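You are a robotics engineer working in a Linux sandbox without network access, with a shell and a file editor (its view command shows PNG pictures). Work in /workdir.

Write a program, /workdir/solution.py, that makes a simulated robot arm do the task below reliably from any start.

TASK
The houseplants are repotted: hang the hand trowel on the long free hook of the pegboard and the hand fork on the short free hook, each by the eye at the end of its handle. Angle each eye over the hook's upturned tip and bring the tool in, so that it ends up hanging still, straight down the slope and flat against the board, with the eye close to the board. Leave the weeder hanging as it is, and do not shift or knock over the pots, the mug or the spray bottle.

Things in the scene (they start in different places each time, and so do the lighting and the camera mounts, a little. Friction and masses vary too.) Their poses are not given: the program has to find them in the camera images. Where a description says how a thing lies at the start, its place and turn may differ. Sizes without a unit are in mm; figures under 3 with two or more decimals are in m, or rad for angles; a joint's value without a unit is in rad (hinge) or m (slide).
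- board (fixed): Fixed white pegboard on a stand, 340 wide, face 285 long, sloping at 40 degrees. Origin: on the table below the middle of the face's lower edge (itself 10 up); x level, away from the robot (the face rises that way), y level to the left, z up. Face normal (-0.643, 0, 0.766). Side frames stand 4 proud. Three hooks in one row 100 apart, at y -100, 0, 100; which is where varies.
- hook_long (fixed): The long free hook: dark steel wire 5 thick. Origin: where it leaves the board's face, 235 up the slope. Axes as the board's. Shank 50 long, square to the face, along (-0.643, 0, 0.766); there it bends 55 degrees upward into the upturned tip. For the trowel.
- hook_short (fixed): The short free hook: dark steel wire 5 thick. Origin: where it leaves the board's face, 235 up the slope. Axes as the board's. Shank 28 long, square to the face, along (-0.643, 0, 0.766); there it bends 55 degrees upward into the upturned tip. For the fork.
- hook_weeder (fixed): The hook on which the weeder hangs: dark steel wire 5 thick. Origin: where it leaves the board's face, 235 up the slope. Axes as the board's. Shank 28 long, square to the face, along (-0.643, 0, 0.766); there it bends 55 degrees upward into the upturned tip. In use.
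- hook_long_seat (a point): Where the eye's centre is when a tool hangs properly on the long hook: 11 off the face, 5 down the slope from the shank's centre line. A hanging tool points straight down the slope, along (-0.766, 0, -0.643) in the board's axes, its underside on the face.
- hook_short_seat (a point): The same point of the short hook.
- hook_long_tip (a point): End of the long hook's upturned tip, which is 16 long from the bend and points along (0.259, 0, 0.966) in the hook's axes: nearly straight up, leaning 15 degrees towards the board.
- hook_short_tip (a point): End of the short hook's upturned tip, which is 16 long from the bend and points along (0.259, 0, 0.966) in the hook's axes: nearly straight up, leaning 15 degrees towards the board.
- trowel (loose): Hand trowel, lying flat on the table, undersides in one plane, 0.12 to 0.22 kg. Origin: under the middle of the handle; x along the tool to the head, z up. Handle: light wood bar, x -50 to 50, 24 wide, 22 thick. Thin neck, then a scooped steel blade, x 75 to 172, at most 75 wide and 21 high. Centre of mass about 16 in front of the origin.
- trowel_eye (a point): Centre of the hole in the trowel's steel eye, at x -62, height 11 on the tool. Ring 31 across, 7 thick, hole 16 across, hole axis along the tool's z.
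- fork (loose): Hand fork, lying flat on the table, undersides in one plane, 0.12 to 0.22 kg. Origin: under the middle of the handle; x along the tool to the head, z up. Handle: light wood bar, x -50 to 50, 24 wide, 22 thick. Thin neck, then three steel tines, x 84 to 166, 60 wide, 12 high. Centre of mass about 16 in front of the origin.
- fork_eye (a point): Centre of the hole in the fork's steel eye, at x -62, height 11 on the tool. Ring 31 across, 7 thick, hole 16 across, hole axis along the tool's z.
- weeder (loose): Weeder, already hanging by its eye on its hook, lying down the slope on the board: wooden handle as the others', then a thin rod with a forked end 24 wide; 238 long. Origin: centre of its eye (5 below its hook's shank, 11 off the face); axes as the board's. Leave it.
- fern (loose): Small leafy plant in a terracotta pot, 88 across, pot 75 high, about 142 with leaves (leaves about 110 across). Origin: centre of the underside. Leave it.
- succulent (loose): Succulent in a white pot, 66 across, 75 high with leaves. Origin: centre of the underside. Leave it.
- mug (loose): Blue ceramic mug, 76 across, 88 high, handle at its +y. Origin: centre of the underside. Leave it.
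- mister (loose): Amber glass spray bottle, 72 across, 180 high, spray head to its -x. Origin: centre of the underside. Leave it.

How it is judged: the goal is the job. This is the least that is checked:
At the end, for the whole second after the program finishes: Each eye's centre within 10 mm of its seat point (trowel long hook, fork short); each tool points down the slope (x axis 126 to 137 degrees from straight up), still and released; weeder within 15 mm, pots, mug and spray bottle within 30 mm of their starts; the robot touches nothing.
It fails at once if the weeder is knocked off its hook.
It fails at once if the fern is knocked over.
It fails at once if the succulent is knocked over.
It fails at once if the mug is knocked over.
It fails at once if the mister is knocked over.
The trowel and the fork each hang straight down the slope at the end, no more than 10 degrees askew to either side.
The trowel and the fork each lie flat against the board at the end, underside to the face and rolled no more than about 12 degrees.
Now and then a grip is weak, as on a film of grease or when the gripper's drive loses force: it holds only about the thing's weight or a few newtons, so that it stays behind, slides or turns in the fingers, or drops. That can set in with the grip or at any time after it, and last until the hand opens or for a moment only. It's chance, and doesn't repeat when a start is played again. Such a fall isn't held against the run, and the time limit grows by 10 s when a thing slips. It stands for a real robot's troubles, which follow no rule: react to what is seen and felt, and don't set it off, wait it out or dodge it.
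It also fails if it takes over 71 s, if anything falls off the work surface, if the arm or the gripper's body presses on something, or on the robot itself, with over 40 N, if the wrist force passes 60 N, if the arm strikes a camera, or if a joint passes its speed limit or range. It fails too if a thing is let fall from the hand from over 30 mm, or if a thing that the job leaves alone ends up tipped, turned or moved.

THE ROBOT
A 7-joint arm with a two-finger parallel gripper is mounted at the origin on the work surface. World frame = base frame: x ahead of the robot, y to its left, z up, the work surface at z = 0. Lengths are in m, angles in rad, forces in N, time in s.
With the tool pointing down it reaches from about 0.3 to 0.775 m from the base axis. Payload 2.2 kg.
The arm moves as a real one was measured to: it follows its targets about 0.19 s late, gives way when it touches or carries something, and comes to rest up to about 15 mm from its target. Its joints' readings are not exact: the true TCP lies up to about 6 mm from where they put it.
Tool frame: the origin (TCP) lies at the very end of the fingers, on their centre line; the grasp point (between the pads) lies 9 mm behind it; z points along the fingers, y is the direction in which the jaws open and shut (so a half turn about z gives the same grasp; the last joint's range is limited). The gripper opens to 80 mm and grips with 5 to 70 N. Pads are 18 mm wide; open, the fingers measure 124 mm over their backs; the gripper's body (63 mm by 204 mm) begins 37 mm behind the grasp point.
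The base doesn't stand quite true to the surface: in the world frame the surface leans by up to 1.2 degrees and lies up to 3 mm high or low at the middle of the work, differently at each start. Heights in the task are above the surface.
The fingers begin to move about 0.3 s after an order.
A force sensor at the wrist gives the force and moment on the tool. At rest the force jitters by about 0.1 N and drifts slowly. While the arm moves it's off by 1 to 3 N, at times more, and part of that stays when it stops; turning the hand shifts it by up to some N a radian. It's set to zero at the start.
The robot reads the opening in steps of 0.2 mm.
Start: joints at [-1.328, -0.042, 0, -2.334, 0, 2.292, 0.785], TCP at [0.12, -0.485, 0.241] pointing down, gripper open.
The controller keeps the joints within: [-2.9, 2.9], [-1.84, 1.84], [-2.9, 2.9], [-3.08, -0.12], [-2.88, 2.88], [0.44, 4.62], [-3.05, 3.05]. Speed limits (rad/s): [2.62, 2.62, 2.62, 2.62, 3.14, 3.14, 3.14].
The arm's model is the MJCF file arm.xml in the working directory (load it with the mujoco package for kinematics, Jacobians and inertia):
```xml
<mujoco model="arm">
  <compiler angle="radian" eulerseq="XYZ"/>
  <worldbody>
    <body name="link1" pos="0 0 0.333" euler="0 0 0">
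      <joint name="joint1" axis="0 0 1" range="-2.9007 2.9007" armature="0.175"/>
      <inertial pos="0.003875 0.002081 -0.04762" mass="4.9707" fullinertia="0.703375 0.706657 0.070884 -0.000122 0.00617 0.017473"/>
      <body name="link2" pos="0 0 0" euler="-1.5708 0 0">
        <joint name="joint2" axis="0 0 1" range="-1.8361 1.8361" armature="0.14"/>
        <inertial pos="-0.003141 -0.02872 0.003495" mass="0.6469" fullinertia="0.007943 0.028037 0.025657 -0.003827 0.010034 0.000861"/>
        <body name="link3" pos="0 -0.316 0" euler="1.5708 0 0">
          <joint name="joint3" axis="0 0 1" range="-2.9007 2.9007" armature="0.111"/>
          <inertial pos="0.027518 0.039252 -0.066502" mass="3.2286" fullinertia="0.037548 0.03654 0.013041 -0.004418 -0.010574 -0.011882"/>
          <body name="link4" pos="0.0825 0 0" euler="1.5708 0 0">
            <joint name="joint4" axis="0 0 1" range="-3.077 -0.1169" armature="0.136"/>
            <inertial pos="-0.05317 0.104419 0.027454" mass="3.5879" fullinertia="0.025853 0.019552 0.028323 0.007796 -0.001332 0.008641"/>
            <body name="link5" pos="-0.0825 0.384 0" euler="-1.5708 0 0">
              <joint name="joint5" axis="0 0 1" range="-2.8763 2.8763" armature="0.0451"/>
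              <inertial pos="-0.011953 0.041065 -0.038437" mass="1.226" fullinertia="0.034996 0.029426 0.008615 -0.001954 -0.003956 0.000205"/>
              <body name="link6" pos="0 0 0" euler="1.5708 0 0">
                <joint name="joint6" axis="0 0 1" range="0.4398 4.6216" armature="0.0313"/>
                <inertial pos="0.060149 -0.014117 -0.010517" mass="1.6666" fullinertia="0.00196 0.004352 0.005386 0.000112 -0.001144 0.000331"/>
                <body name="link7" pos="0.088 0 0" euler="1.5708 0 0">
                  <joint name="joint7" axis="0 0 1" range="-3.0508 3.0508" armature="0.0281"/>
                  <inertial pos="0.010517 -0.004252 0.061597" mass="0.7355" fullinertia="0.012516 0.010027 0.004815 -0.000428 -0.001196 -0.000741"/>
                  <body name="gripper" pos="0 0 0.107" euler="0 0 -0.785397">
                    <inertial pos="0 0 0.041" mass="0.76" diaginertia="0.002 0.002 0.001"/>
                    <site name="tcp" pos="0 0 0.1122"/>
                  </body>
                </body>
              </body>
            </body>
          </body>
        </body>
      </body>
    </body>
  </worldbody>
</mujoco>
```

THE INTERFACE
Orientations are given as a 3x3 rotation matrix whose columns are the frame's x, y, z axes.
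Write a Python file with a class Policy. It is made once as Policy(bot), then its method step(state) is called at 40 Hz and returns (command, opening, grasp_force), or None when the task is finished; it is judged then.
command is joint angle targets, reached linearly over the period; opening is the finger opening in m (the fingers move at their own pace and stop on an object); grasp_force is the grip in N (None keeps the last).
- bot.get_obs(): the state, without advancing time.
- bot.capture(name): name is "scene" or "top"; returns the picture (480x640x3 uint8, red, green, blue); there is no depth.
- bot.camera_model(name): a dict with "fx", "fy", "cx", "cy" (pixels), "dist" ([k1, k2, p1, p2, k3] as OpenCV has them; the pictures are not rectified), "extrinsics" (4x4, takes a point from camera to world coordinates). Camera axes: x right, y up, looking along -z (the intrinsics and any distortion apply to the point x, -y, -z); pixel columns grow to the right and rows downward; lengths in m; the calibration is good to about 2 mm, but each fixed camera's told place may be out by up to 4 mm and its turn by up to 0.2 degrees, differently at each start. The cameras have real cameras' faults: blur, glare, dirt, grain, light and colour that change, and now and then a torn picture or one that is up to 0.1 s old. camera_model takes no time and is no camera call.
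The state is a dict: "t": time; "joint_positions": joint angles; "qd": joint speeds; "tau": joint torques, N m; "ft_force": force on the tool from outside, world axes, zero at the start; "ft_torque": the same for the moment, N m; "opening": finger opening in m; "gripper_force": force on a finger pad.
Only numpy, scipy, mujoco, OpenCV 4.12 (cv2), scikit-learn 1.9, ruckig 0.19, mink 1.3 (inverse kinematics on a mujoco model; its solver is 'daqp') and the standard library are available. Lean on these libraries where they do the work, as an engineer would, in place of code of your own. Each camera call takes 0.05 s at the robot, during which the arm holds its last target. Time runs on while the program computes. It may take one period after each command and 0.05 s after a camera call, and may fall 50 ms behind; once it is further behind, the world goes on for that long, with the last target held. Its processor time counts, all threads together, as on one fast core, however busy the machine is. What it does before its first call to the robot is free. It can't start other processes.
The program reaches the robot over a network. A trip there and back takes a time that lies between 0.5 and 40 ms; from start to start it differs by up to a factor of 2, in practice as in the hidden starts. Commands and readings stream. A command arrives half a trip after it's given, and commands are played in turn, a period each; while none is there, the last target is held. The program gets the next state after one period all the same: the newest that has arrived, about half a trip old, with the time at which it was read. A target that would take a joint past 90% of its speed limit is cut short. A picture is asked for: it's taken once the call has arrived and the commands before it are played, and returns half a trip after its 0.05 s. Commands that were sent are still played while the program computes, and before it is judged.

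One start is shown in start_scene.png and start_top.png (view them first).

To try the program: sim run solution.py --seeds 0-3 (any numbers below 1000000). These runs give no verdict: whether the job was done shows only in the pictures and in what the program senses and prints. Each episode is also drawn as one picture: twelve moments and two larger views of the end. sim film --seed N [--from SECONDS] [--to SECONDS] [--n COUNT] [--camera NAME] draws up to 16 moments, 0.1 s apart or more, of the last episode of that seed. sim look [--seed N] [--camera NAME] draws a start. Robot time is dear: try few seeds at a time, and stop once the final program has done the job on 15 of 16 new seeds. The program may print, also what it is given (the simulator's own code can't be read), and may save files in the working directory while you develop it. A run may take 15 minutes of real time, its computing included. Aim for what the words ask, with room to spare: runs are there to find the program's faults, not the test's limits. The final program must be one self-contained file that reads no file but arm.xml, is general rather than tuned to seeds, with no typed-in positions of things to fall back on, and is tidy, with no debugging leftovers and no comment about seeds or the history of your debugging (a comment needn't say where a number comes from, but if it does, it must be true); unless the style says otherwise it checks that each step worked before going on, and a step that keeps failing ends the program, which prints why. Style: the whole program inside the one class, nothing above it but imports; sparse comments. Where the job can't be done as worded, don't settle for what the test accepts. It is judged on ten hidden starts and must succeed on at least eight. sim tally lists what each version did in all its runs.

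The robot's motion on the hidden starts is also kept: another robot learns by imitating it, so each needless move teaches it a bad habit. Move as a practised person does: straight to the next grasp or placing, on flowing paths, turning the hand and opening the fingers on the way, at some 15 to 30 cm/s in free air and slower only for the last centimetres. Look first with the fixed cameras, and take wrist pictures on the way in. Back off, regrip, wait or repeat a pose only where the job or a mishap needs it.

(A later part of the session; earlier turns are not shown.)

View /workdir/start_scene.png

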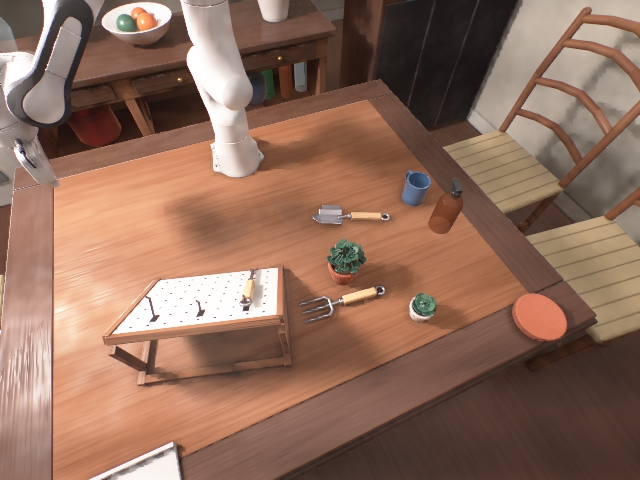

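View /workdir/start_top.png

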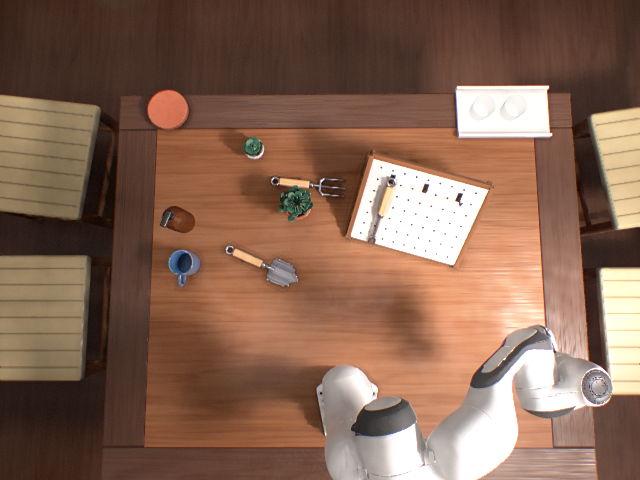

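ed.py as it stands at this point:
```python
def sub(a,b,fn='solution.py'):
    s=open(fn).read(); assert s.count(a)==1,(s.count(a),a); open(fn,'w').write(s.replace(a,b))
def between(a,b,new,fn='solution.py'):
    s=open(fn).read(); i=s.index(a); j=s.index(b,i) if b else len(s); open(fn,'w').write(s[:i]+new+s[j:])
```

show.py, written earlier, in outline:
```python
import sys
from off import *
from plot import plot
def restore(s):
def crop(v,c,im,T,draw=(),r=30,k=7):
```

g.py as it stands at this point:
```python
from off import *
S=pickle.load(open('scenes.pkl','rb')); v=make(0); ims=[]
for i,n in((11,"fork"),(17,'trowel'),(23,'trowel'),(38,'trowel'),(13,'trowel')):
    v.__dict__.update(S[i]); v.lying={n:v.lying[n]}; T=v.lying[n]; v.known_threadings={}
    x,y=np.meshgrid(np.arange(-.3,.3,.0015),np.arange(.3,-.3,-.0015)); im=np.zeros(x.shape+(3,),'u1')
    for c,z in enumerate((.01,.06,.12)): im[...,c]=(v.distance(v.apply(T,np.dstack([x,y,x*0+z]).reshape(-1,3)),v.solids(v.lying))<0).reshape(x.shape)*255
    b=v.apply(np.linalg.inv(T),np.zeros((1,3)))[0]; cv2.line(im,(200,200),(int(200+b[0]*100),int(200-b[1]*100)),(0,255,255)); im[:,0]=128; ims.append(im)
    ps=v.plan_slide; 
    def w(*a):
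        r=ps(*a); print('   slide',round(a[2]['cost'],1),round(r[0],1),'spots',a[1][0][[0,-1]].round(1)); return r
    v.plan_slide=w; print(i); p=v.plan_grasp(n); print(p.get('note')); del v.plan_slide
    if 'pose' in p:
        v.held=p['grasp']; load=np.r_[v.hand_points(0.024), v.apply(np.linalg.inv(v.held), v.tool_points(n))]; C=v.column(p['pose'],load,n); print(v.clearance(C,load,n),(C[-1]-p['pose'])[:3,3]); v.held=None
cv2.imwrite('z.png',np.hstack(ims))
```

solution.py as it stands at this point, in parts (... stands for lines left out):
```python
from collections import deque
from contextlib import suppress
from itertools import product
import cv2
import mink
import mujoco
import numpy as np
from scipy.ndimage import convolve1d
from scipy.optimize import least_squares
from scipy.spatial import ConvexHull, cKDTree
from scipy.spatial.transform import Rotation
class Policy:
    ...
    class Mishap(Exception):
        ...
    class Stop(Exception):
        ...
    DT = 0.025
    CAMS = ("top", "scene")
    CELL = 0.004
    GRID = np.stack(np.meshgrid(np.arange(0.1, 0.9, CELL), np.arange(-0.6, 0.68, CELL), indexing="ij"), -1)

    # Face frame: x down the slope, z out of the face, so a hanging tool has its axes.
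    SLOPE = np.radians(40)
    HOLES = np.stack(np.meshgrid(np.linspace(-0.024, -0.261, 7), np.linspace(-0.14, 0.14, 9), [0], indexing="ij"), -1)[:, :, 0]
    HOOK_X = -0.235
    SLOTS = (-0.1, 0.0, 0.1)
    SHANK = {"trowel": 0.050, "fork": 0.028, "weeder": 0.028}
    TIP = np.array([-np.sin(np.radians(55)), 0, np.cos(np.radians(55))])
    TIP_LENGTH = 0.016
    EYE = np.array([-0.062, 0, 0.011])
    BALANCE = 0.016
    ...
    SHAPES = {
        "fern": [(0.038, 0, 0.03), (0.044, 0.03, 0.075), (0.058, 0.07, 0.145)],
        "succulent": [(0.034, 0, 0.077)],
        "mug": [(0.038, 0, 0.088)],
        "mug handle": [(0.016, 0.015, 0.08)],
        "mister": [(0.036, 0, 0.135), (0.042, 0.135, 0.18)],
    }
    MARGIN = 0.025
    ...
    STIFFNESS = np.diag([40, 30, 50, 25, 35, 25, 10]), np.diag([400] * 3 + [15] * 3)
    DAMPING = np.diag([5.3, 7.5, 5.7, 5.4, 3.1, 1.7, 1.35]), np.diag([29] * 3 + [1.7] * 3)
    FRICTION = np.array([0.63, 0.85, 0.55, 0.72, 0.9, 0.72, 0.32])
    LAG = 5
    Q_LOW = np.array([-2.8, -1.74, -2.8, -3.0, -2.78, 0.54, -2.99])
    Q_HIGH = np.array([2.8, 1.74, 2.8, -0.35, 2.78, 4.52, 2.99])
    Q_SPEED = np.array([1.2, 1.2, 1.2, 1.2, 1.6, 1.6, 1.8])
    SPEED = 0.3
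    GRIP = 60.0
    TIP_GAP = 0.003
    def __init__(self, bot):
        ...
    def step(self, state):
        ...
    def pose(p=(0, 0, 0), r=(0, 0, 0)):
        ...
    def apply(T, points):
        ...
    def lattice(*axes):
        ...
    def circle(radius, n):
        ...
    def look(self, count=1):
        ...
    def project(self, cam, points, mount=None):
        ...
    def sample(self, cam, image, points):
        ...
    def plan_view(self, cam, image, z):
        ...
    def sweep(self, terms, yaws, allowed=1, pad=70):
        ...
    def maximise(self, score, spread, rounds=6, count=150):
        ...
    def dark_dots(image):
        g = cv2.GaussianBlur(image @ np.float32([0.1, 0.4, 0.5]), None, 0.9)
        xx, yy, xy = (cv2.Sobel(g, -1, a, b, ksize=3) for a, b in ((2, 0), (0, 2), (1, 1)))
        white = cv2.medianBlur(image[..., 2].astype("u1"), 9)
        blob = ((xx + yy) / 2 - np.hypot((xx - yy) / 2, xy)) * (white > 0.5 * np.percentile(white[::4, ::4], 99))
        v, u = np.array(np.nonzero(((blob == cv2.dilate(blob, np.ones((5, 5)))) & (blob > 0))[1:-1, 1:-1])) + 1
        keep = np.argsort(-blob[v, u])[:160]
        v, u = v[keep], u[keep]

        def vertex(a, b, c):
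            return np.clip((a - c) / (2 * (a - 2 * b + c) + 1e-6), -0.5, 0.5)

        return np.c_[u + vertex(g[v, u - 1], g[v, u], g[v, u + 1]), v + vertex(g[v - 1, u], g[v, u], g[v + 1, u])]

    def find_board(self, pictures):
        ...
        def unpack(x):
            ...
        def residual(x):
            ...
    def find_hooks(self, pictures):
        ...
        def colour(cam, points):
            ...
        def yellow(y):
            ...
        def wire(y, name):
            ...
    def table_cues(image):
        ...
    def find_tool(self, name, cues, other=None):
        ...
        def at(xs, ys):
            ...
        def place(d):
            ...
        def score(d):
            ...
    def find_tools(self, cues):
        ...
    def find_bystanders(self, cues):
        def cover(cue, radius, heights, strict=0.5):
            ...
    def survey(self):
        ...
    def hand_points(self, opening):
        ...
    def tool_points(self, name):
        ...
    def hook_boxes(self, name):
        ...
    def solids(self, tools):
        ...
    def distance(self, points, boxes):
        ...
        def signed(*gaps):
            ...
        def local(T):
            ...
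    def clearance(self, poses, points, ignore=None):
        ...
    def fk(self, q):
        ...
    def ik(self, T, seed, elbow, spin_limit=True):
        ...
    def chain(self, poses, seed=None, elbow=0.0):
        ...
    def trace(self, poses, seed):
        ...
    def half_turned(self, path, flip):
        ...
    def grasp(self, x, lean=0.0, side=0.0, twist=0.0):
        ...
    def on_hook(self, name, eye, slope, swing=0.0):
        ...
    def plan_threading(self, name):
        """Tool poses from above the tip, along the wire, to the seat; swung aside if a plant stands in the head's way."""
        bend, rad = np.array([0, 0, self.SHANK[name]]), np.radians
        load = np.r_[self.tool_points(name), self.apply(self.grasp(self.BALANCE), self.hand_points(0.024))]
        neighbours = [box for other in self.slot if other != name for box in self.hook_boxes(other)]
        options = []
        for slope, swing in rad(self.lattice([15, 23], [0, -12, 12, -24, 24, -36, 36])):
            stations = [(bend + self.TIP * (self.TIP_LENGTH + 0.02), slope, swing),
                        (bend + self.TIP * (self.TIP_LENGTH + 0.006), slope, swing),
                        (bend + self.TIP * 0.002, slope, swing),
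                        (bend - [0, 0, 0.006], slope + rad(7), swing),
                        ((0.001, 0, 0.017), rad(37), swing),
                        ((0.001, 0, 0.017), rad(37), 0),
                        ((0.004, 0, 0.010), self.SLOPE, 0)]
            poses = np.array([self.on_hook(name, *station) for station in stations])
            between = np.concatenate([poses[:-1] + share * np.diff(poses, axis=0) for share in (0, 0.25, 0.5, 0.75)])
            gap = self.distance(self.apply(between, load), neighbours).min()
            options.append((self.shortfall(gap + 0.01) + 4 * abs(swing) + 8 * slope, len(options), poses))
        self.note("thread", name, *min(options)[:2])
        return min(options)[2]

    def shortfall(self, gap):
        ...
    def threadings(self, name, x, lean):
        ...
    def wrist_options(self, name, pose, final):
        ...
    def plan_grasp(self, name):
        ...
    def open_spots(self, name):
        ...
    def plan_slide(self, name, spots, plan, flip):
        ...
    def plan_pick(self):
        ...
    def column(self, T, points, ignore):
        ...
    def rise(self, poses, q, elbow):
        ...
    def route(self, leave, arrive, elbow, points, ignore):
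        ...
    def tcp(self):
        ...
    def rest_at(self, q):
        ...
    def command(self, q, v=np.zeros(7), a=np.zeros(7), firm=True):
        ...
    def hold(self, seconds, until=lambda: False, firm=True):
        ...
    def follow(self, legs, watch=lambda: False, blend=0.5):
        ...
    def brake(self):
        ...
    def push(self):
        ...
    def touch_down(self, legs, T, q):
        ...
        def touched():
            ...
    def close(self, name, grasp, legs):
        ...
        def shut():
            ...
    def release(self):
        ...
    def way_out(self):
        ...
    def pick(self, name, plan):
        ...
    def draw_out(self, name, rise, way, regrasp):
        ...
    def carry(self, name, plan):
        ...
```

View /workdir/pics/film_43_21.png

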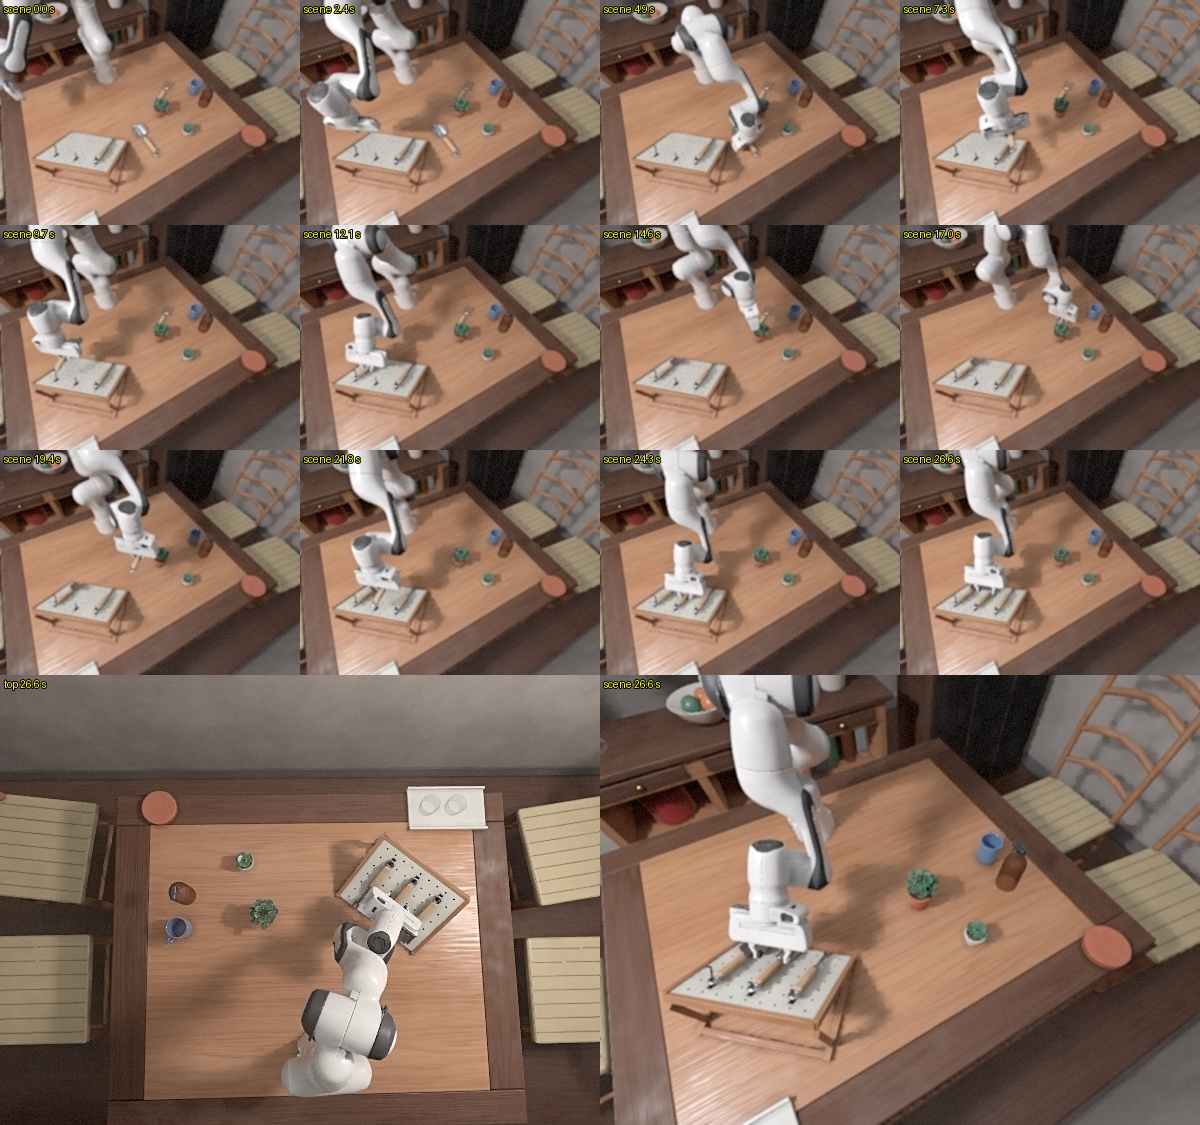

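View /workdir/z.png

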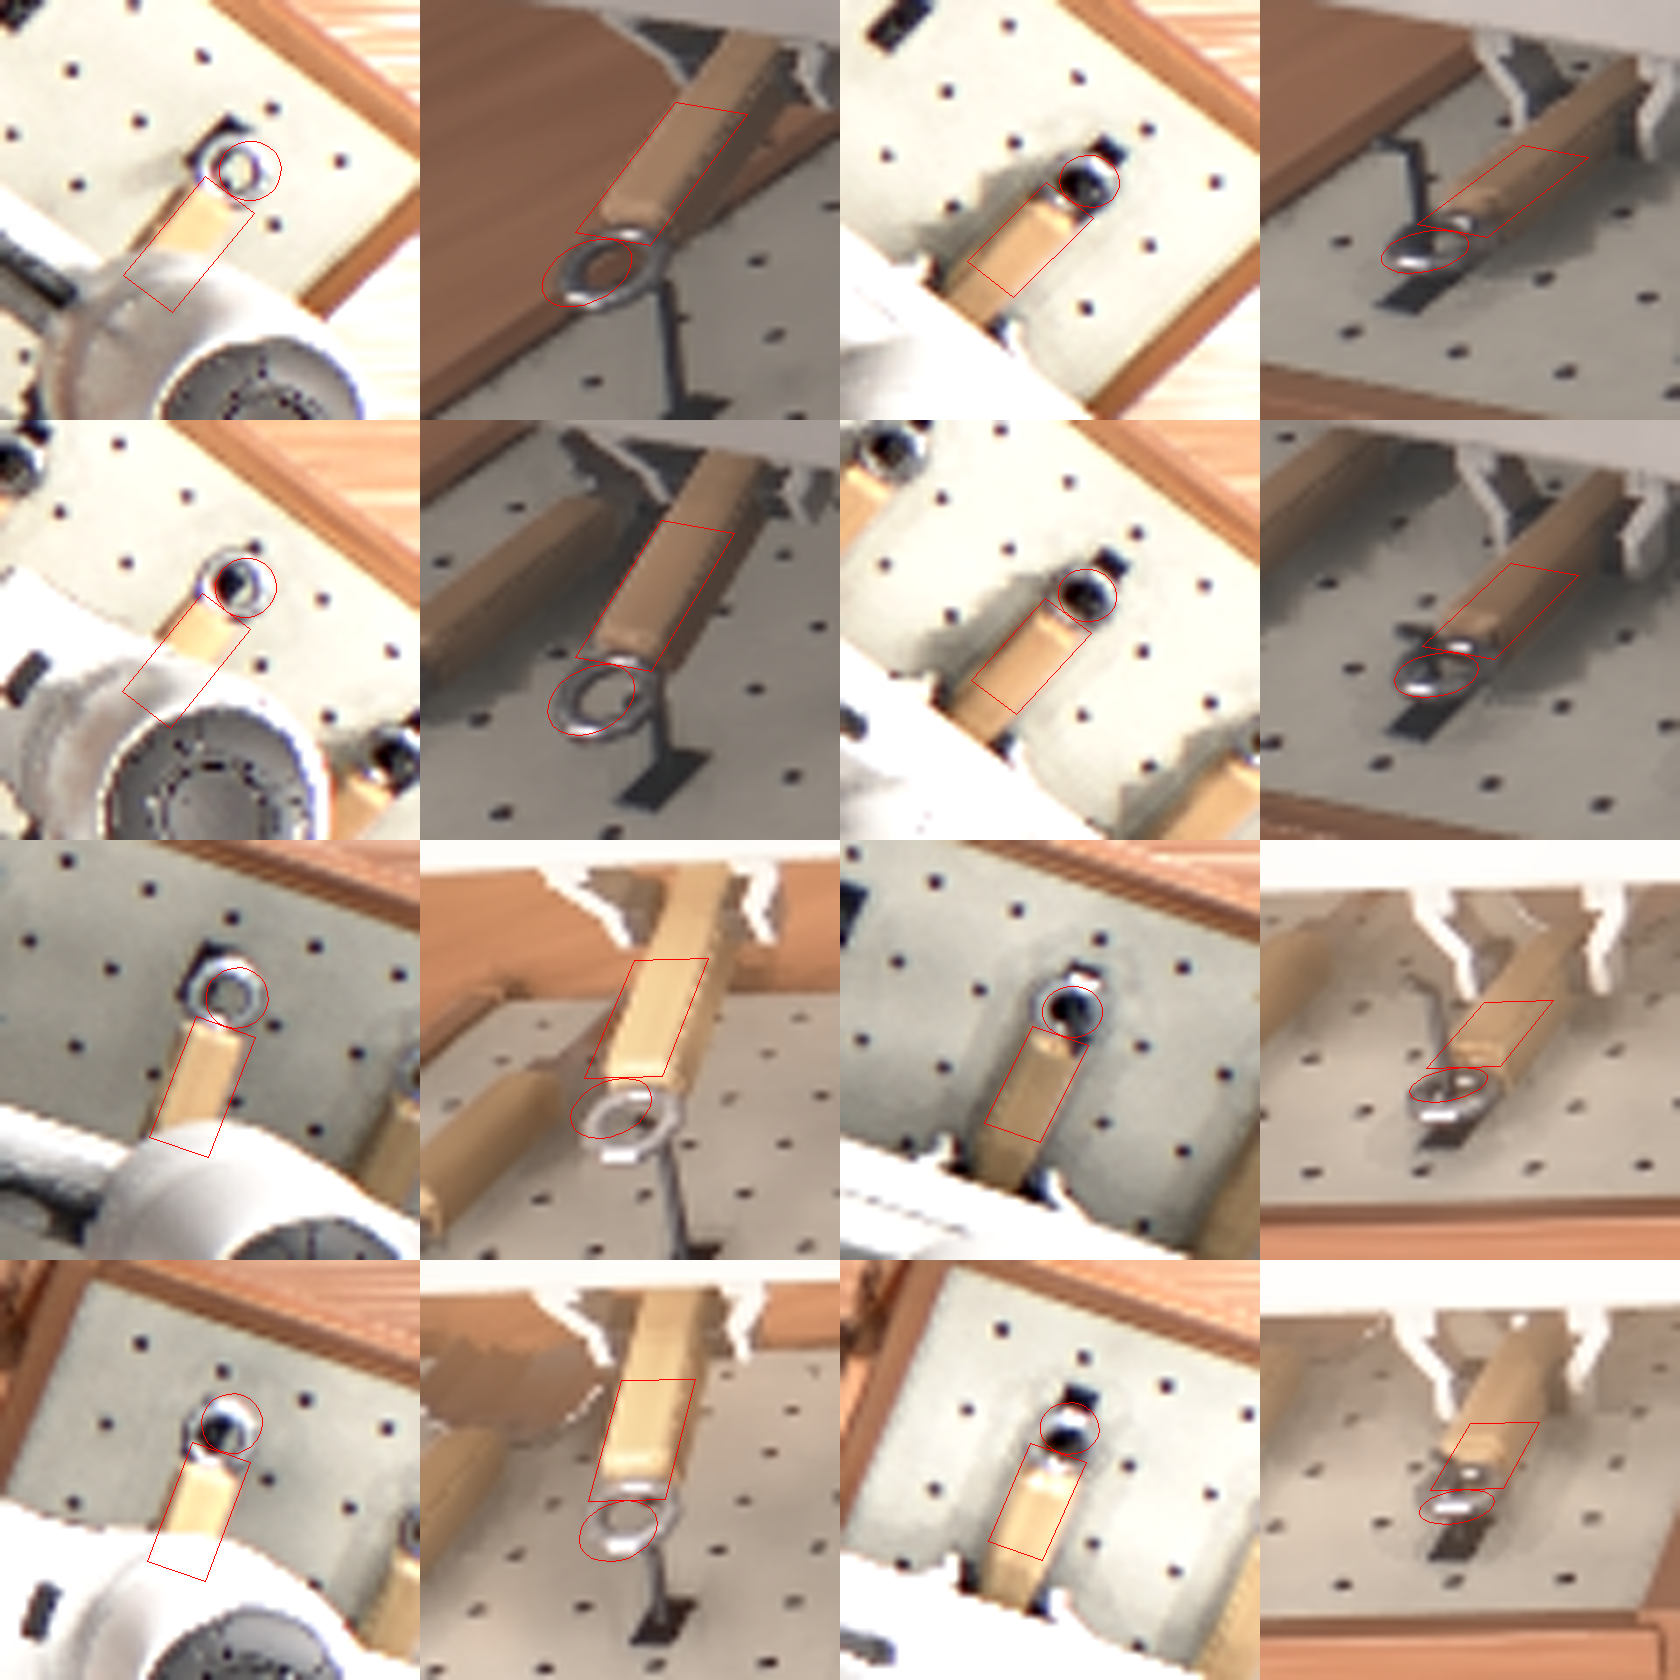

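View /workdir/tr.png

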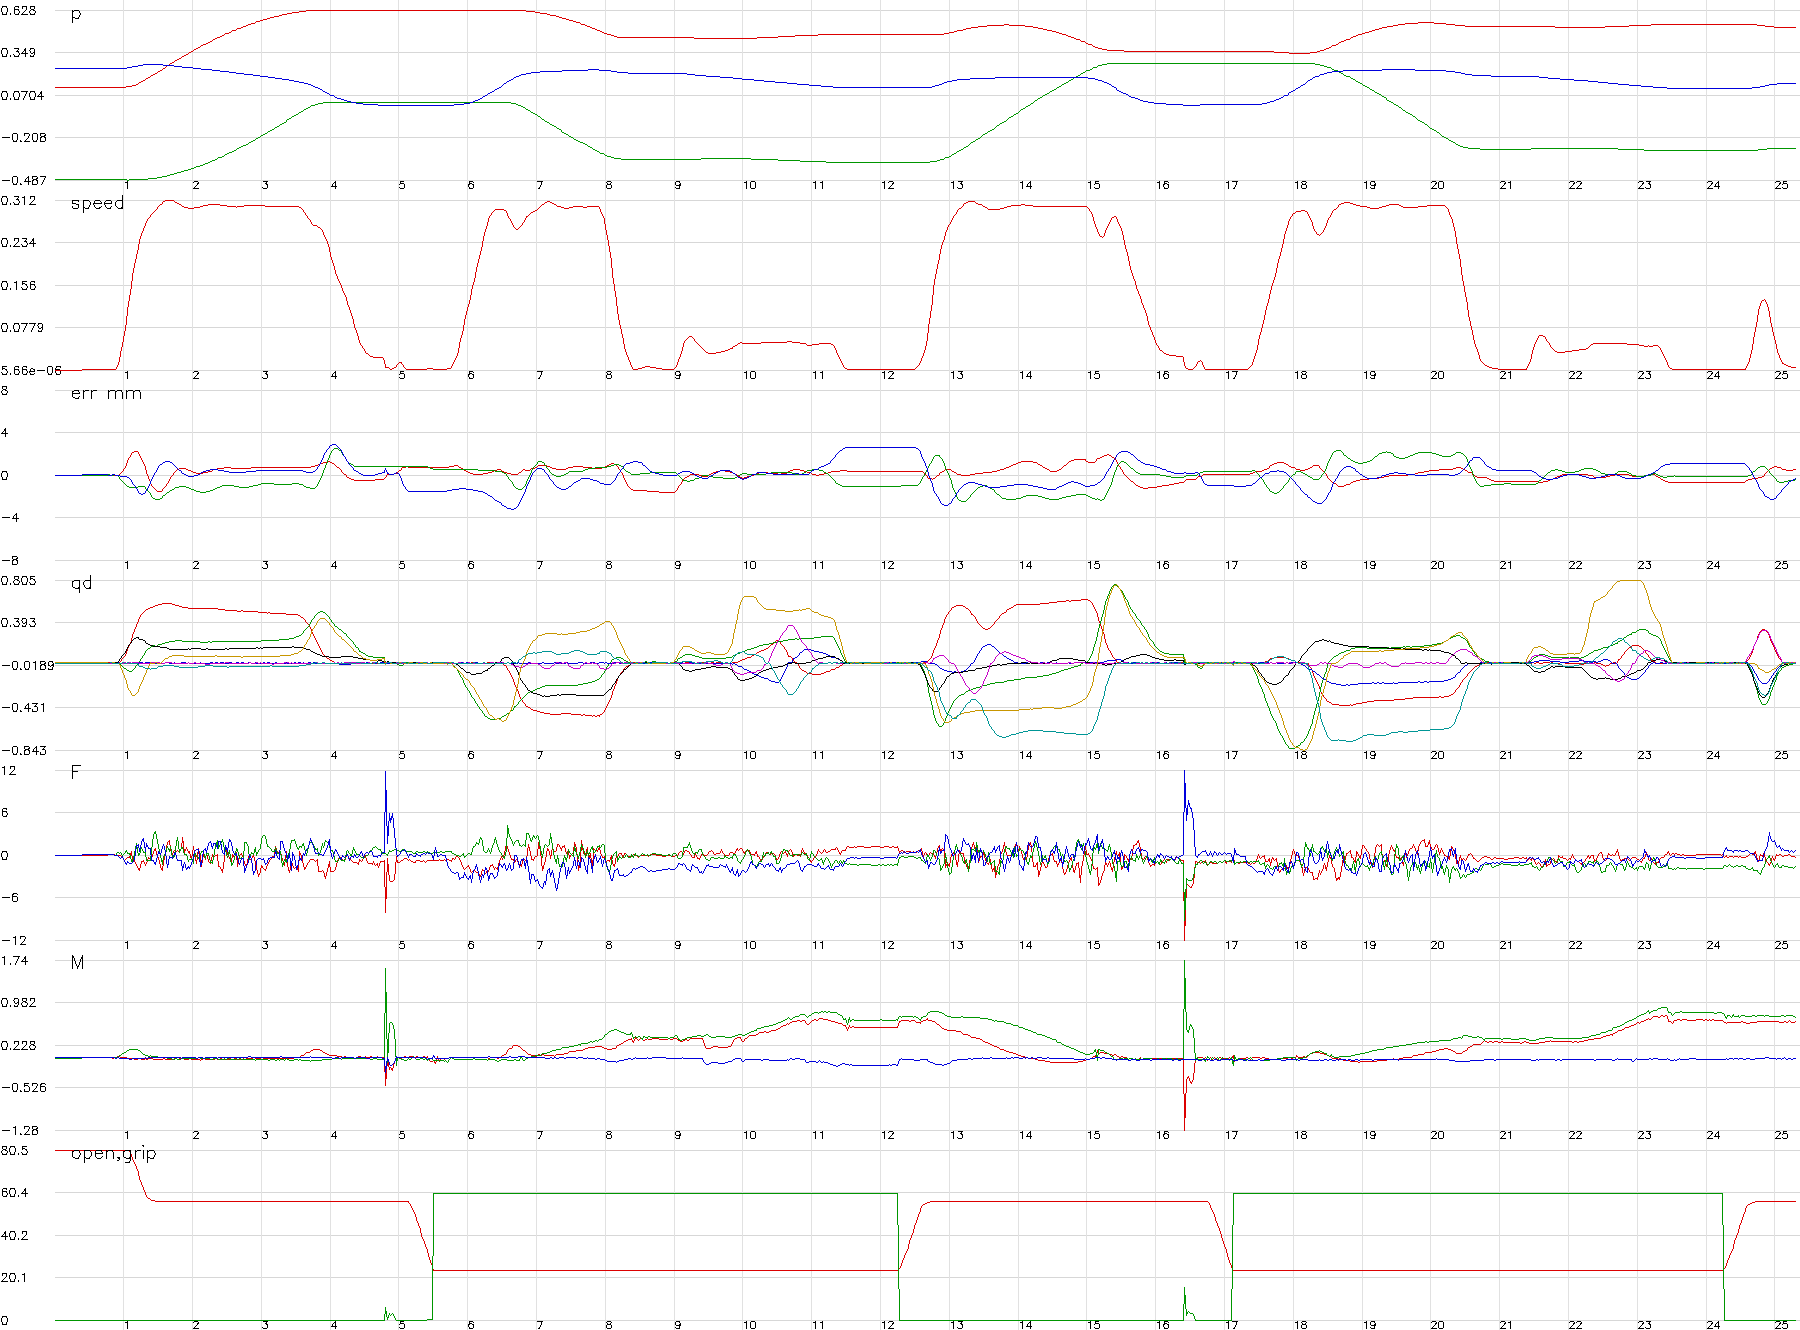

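```bash
cd /workdir; python - <<'E'
from ed import *
sub('    #SIGHT\n','''    def outline(self, cam, T):
        """Points on the visible edges of a tool's eye and the near part of its handle, with directions and weights."""
        view = self.apply(np.linalg.inv(T), self.cam[cam]["extrinsics"][:3, 3])
        view /= np.linalg.norm(view)
        spokes = self.circle(1, 24)[3:-2]
        along = np.cross([0, 0, 1], spokes)
        across = np.cross(along, view)
        across /= np.linalg.norm(across, axis=1)[:, None]
        edges = [(self.EYE + 0.0118 * spokes + sign * 0.0036 * across, along, 1) for sign in (-1, 1)]
        for sy, sz in product((-1, 1), repeat=2):
            seen = int(sy * view[1] > 0) + int(sz * view[2] > 0)
            if seen:
                edges.append((self.lattice(np.linspace(-0.047, -0.005, 12), [0.0115 * sy], [0.011 + 0.0105 * sz]), [1, 0, 0], 1 / seen ** 2))
        edges.append((self.lattice([-0.0495], [-0.009, -0.006, 0.006, 0.009], [0.021]), [0, 1, 0], 0.5))
        return (np.concatenate([p for p, _, _ in edges]), np.concatenate([np.broadcast_to(d, p.shape) for p, d, _ in edges]),
                np.concatenate([np.full(len(p), w) for p, _, w in edges]))

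    def edge_scorer(self, pictures, T, size=128):
        """A function that rates poses near T by the edges, new since the survey, that lie under their outlines."""
        angles, layers = np.arange(12) * np.pi / 12, []
        for c in self.CAMS:
            centre = np.rint(self.project(c, self.apply(T, self.EYE / 2)))
            now, before = (cv2.GaussianBlur(cv2.log(cv2.getRectSubPix(p[c].astype("u1"), (size + 1,) * 2, tuple(centre)) + np.float32(25)), None, 0.6)
                           for p in (pictures, self.background))
            strength = []
            for image in (now, now - before):
                gx, gy = cv2.Sobel(image, -1, 1, 0, ksize=3), cv2.Sobel(image, -1, 0, 1, ksize=3)
                # Changes of hue count for more than changes of brightness, which shadows also make.
                gx, gy = (g @ np.float32([[0.33, 1], [0.33, 0], [0.33, -1]]) for g in (gx, gy))
                xx, xy, yy = (gx * gx).sum(-1), (gx * gy).sum(-1), (gy * gy).sum(-1)
                cos, sin = (f(2 * angles).astype("f4")[:, None, None] for f in (np.cos, np.sin))
                strength.append(np.sqrt(np.maximum((xx + yy) / 2 + (yy - xx) / 2 * cos - xy * sin, 0)))
            edge = np.minimum(*strength)
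            edge /= edge + np.float32(0.6)
            edge -= 0.6 * np.roll(edge, 6, 0)
            points, along, weight = self.outline(c, T)
            du, dv = (self.project(c, self.apply(T, points + 0.001 * along)) - self.project(c, self.apply(T, points))).T
            layer = np.rint(np.arctan2(dv, du) / angles[1]) % 12
            layers.append((c, edge.reshape(-1, size + 1), centre - size / 2, points, np.outer(layer, [0, size + 1]), weight / weight.sum()))

        def score(poses):
            return np.array([cv2.remap(edge, (np.clip(self.project(c, self.apply(poses, points)) - corner, 0, size) + offset).astype("f4"),
                                       None, cv2.INTER_LINEAR) @ weight for c, edge, corner, points, offset, weight in layers])

        return score

    def sight(self, pictures, T, spread=(0.006, 0.005, 0.005, 0.04, 0.015)):
        """Pose of a tool expected near T, and how well it fits in each picture."""
        scorer, spread = self.edge_scorer(pictures, T), np.array(spread)

        def place(d):
            return T @ self.pose(d[..., :3] + self.EYE, d[..., [3, 3, 4]] * [0, 1, 1]) @ self.pose(-self.EYE)

        def score(d):
            return scorer(place(d)).mean(0) - 0.004 * np.square(d / spread).sum(1)

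        grid = self.lattice(*[np.linspace(-2, 2, 11)] * 3, [0], [0]) * spread
        start = grid[score(grid).argmax()]
        d, _ = self.maximise(lambda d: score(start + d), spread * [0.3, 0.3, 0.4, 1, 1], rounds=5, count=120)
        return place(start + d), scorer(place(start + d)[None])[:, 0]
''')
sub('self.lattice([15, 23]','self.lattice([19, 25]')
sub('slope + rad(7)','slope + rad(5)')
E
cat > fit.py <<'E'
from show import *
np.set_printoptions(precision=1,suppress=True,linewidth=200)
tiles=[]
for s in sys.argv[1:]:
    v,L=restore(s)
    for k in L['keep']:
        t=time.process_time(); T,f=v.sight(k['pics'],k['T']); t=time.process_time()-t
        D=np.linalg.inv(k['T'])@T; e=v.apply(T,v.EYE)
        print(s,k['name'],k['tag'],'d',(e-v.apply(k['T'],v.EYE))*1e3,'rot',np.degrees(Rot.from_matrix(D[:3,:3]).as_rotvec()),'fit',f*100,'hook',(v.apply(np.linalg.inv(v.face),e)-[-.235,v.slot[k['name']],0])*1e3,'%.2f'%t)
        tiles+=[crop(v,c,k['pics'][c],T,[(T,(0,0,255))],24,5) for c in v.CAMS]
tiles+=[tiles[0]*0]*(-len(tiles)%8)
cv2.imwrite('z.png',np.vstack([np.hstack(tiles[i:i+8]) for i in range(0,len(tiles),8)]))
E
python fit.py 21 22
```

View /workdir/z.png

```text
21 trowel hover d [ 0.6  6.5 -2.9] rot [ 0.   0.5 -0.2] fit [32.1 35.6] hook [-23.9  -4.9  71.6] 0.05
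21 trowel seat d [-2.4  4.6 -4. ] rot [ 0.   1.1 -0.2] fit [37.2 27.9] hook [ 7.9 -1.2 11.7] 0.04
21 fork hover d [ 0.2  5.4 -2.3] rot [-0.  -0.4  0.3] fit [29.  42.1] hook [-25.8  -3.2  49.1] 0.04
21 fork seat d [-1.3  2.9 -1.9] rot [-0.   0.8 -0.2] fit [40.6 27.6] hook [ 7.  -1.  11.6] 0.04
22 trowel hover d [ 2.3  2.3 -7.8] rot [ 0.  -0.   0.2] fit [37.7 33.9] hook [-24.5  -2.8  64.4] 0.04
22 trowel seat d [ 1.6 -0.1 -5.7] rot [-0.   0.9 -0.2] fit [36.1 29.6] hook [ 3.5 -0.5 10.2] 0.04
22 fork hover d [-4.8  4.5 -2. ] rot [0.  0.1 0. ] fit [28.5 34.5] hook [-23.7  -2.5  51.5] 0.04
22 fork seat d [-6.9  1.6 -4.8] rot [0.  1.2 0.1] fit [34.8 28.3] hook [ 8.1  0.6 13.6] 0.04
```

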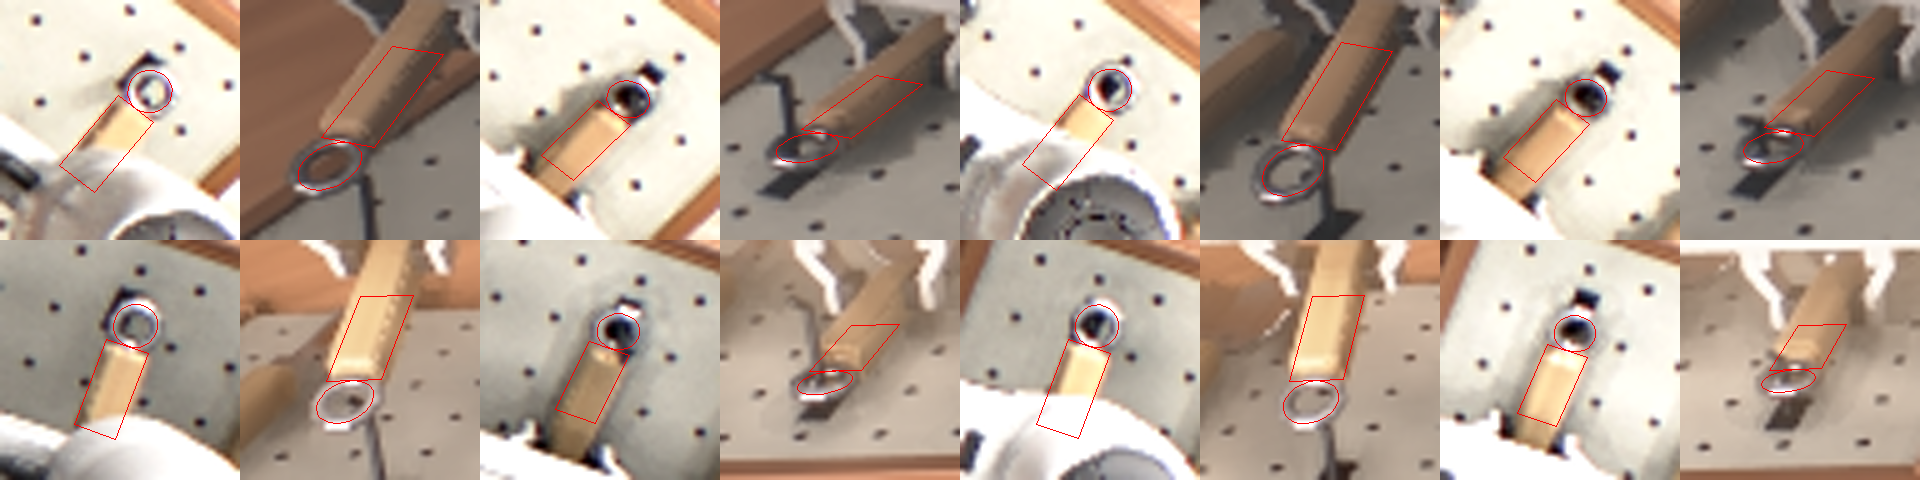

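```bash
cd /workdir; cat > g.py <<'E'
from show import *
np.set_printoptions(precision=1,suppress=True,linewidth=200)
R=[];H=[];acc={}
for i in range(40):
    v=make(i); v.survey(); p=v.background; v.background={c:p[c]*0+100 for c in p}
    T0=v.on_hook('weeder',(.005,0,.011),v.SLOPE); T,f=v.sight(p,T0)
    R.append(np.r_[(v.apply(np.linalg.inv(v.face),v.apply(T,v.EYE))-[-.235,v.slot['weeder'],0])*1e3,f*100])
    for n in('trowel','fork'):
        # hook seen by the scene camera: shift of wire and plate
        b=np.array([-.235,v.slot[n],v.SHANK[n]]); line=np.r_[b+np.outer(np.linspace(0,.016,8),v.TIP),b-v.lattice([0],[0],np.linspace(0,.018,8))]
        g=cv2.GaussianBlur(p['scene'].mean(2),None,.8); sh=v.lattice(np.arange(-5,5.1,.25),np.arange(-5,5.1,.25),[0])/1e3
        H.append(sh[v.sample('scene',g,v.apply(v.face,line+sh[:,None]).reshape(len(sh),-1,3)).mean(1).argmin()][:2]*1e3)
        x,y=np.meshgrid(np.arange(-.04,.04,.0002),np.arange(-.02,.02,.0002))
        for c in v.CAMS: a=v.sample(c,p[c].mean(2),v.apply(v.face,np.dstack([x-.235,y+v.slot[n],x*0]).reshape(-1,3)).reshape(*x.shape,3)); acc[c]=acc.get(c,0)+a/np.median(a)
R=np.array(R);print(R.T);print(np.median(R,0),R.std(0));print(np.median(H,0),np.std(H,0))
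for c in acc: print(c,(acc[c][100,::10]/80*100).astype(int))
E
python g.py
```

```text
[[ 6.6  6.7  6.7  6.1  7.7  5.6  7.6  6.9  6.7  6.6  6.1  7.1  7.3  7.   7.1  7.   7.   7.4  9.7  8.2  7.   5.7  5.3  5.7  7.4  9.   5.3  4.9  6.8  7.1  8.1  7.9  7.2  5.5  6.7  7.8  9.2  5.9  6.4
   8.4]
 [ 1.2 -0.4 -1.3 -1.  -4.  -1.8  0.1  0.7  1.2 -3.3 -1.6 -2.6 -0.4 -1.4 -0.4 -2.9 -1.7 -1.2 -4.3 -0.5 -0.8  0.1  0.5  0.3 -0.9 -0.1 -1.3 -1.8  1.   0.1 -1.5 -0.8 -0.4 -1.5  1.1 -1.4  0.2 -0.1  0.5
  -0.8]
 [ 9.2 11.6  9.7 11.1 11.2 12.9 10.7 10.1  9.7 11.2 11.1 10.9 10.2 10.8  9.6 10.9 11.3 10.1 11.2 10.4 10.6 10.3 11.3 11.1 10.   9.  11.3 12.6 10.   9.3  8.7 11.4  9.9 12.3  9.8 10.6  8.7 10.7 10.8
   9.4]
 [41.9 34.3 42.1 43.8 32.7 43.4 42.4 45.6 42.2 30.  41.9 24.8 44.  41.3 40.9 42.4 41.  43.3 37.9 45.1 43.4 44.9 43.2 42.4 43.6 38.9 43.2 44.2 41.7 42.1 41.8 41.3 43.5 44.8 47.1 46.6 43.3 43.3 38.7
  44.1]
 [31.4 34.1 32.  35.  35.5 33.1 33.9 36.6 28.  34.5 29.9 35.5 33.8 32.8 34.9 32.8 21.5 35.9 33.5 33.5 33.7 26.1 36.4 34.9 33.6 30.  34.9 33.3 32.9 25.2 28.5 31.8 30.2 34.4 34.2 34.5 33.5 35.8 27.6
  24.8]]
[ 7.  -0.8 10.6 42.4 33.5] [1.1 1.3 1.  4.3 3.5]
[-1. -1.] [2. 1.]
top [102 102 102 102 101  97  89  84  90  98 101 100  94  73  46  27  20  19  19  18  19  20  21  21  22  21  22  32  59  81  90  93  95  97  98  99  99 100 100 100]
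scene [102 102 102 102 101  96  87  83  88  96 100  99  93  76  52  36  30  28  28  28  28  27  27  27  27  27  28  32  44  68  86  93  95  96  97  97  98  98  98  99]
```

```bash
cd /workdir; python - <<'E'
from ed import *
sub('np.linspace(-0.024, -0.261, 7)','np.linspace(-0.025, -0.262, 7)')
sub('image @ np.float32([0.1, 0.4, 0.5])','image @ np.float32([0.25, 0.45, 0.3])')
E
sed -i 's/^for c in acc: .*/for c in acc: print(c,(acc[c][100,::10]\/80*100).astype(int),(acc[c][::10,250]\/80*100).astype(int))/; s/print(R.T);//' g.py; python g.py
```

```text
[ 6.2 -0.8 10.6 42.4 33.5] [1.2 1.3 0.9 4.3 3.5]
[-1.9 -1. ] [1.8 0.9]
top [102 102 102 102 100  94  86  86  94 100 101  99  87  61  36  23  20  19  19  18  19  20  21  22  22  21  24  43  71  86  92  94  96  97  99  99  99 100 100 100] [100  99  98  97  96  93  79  49  24  19  21  25  29  44  69  86  94  99 100 100]
scene [102 102 102 102 100  92  84  84  92  99 100  97  87  65  43  32  29  28  28  28  27  27  27  27  27  27  29  36  56  78  90  94  96  97  97  97  98  98  98  99] [100  99  98  97  95  92  79  47  30  27  27  28  30  37  58  79  89  95  98 100]
```

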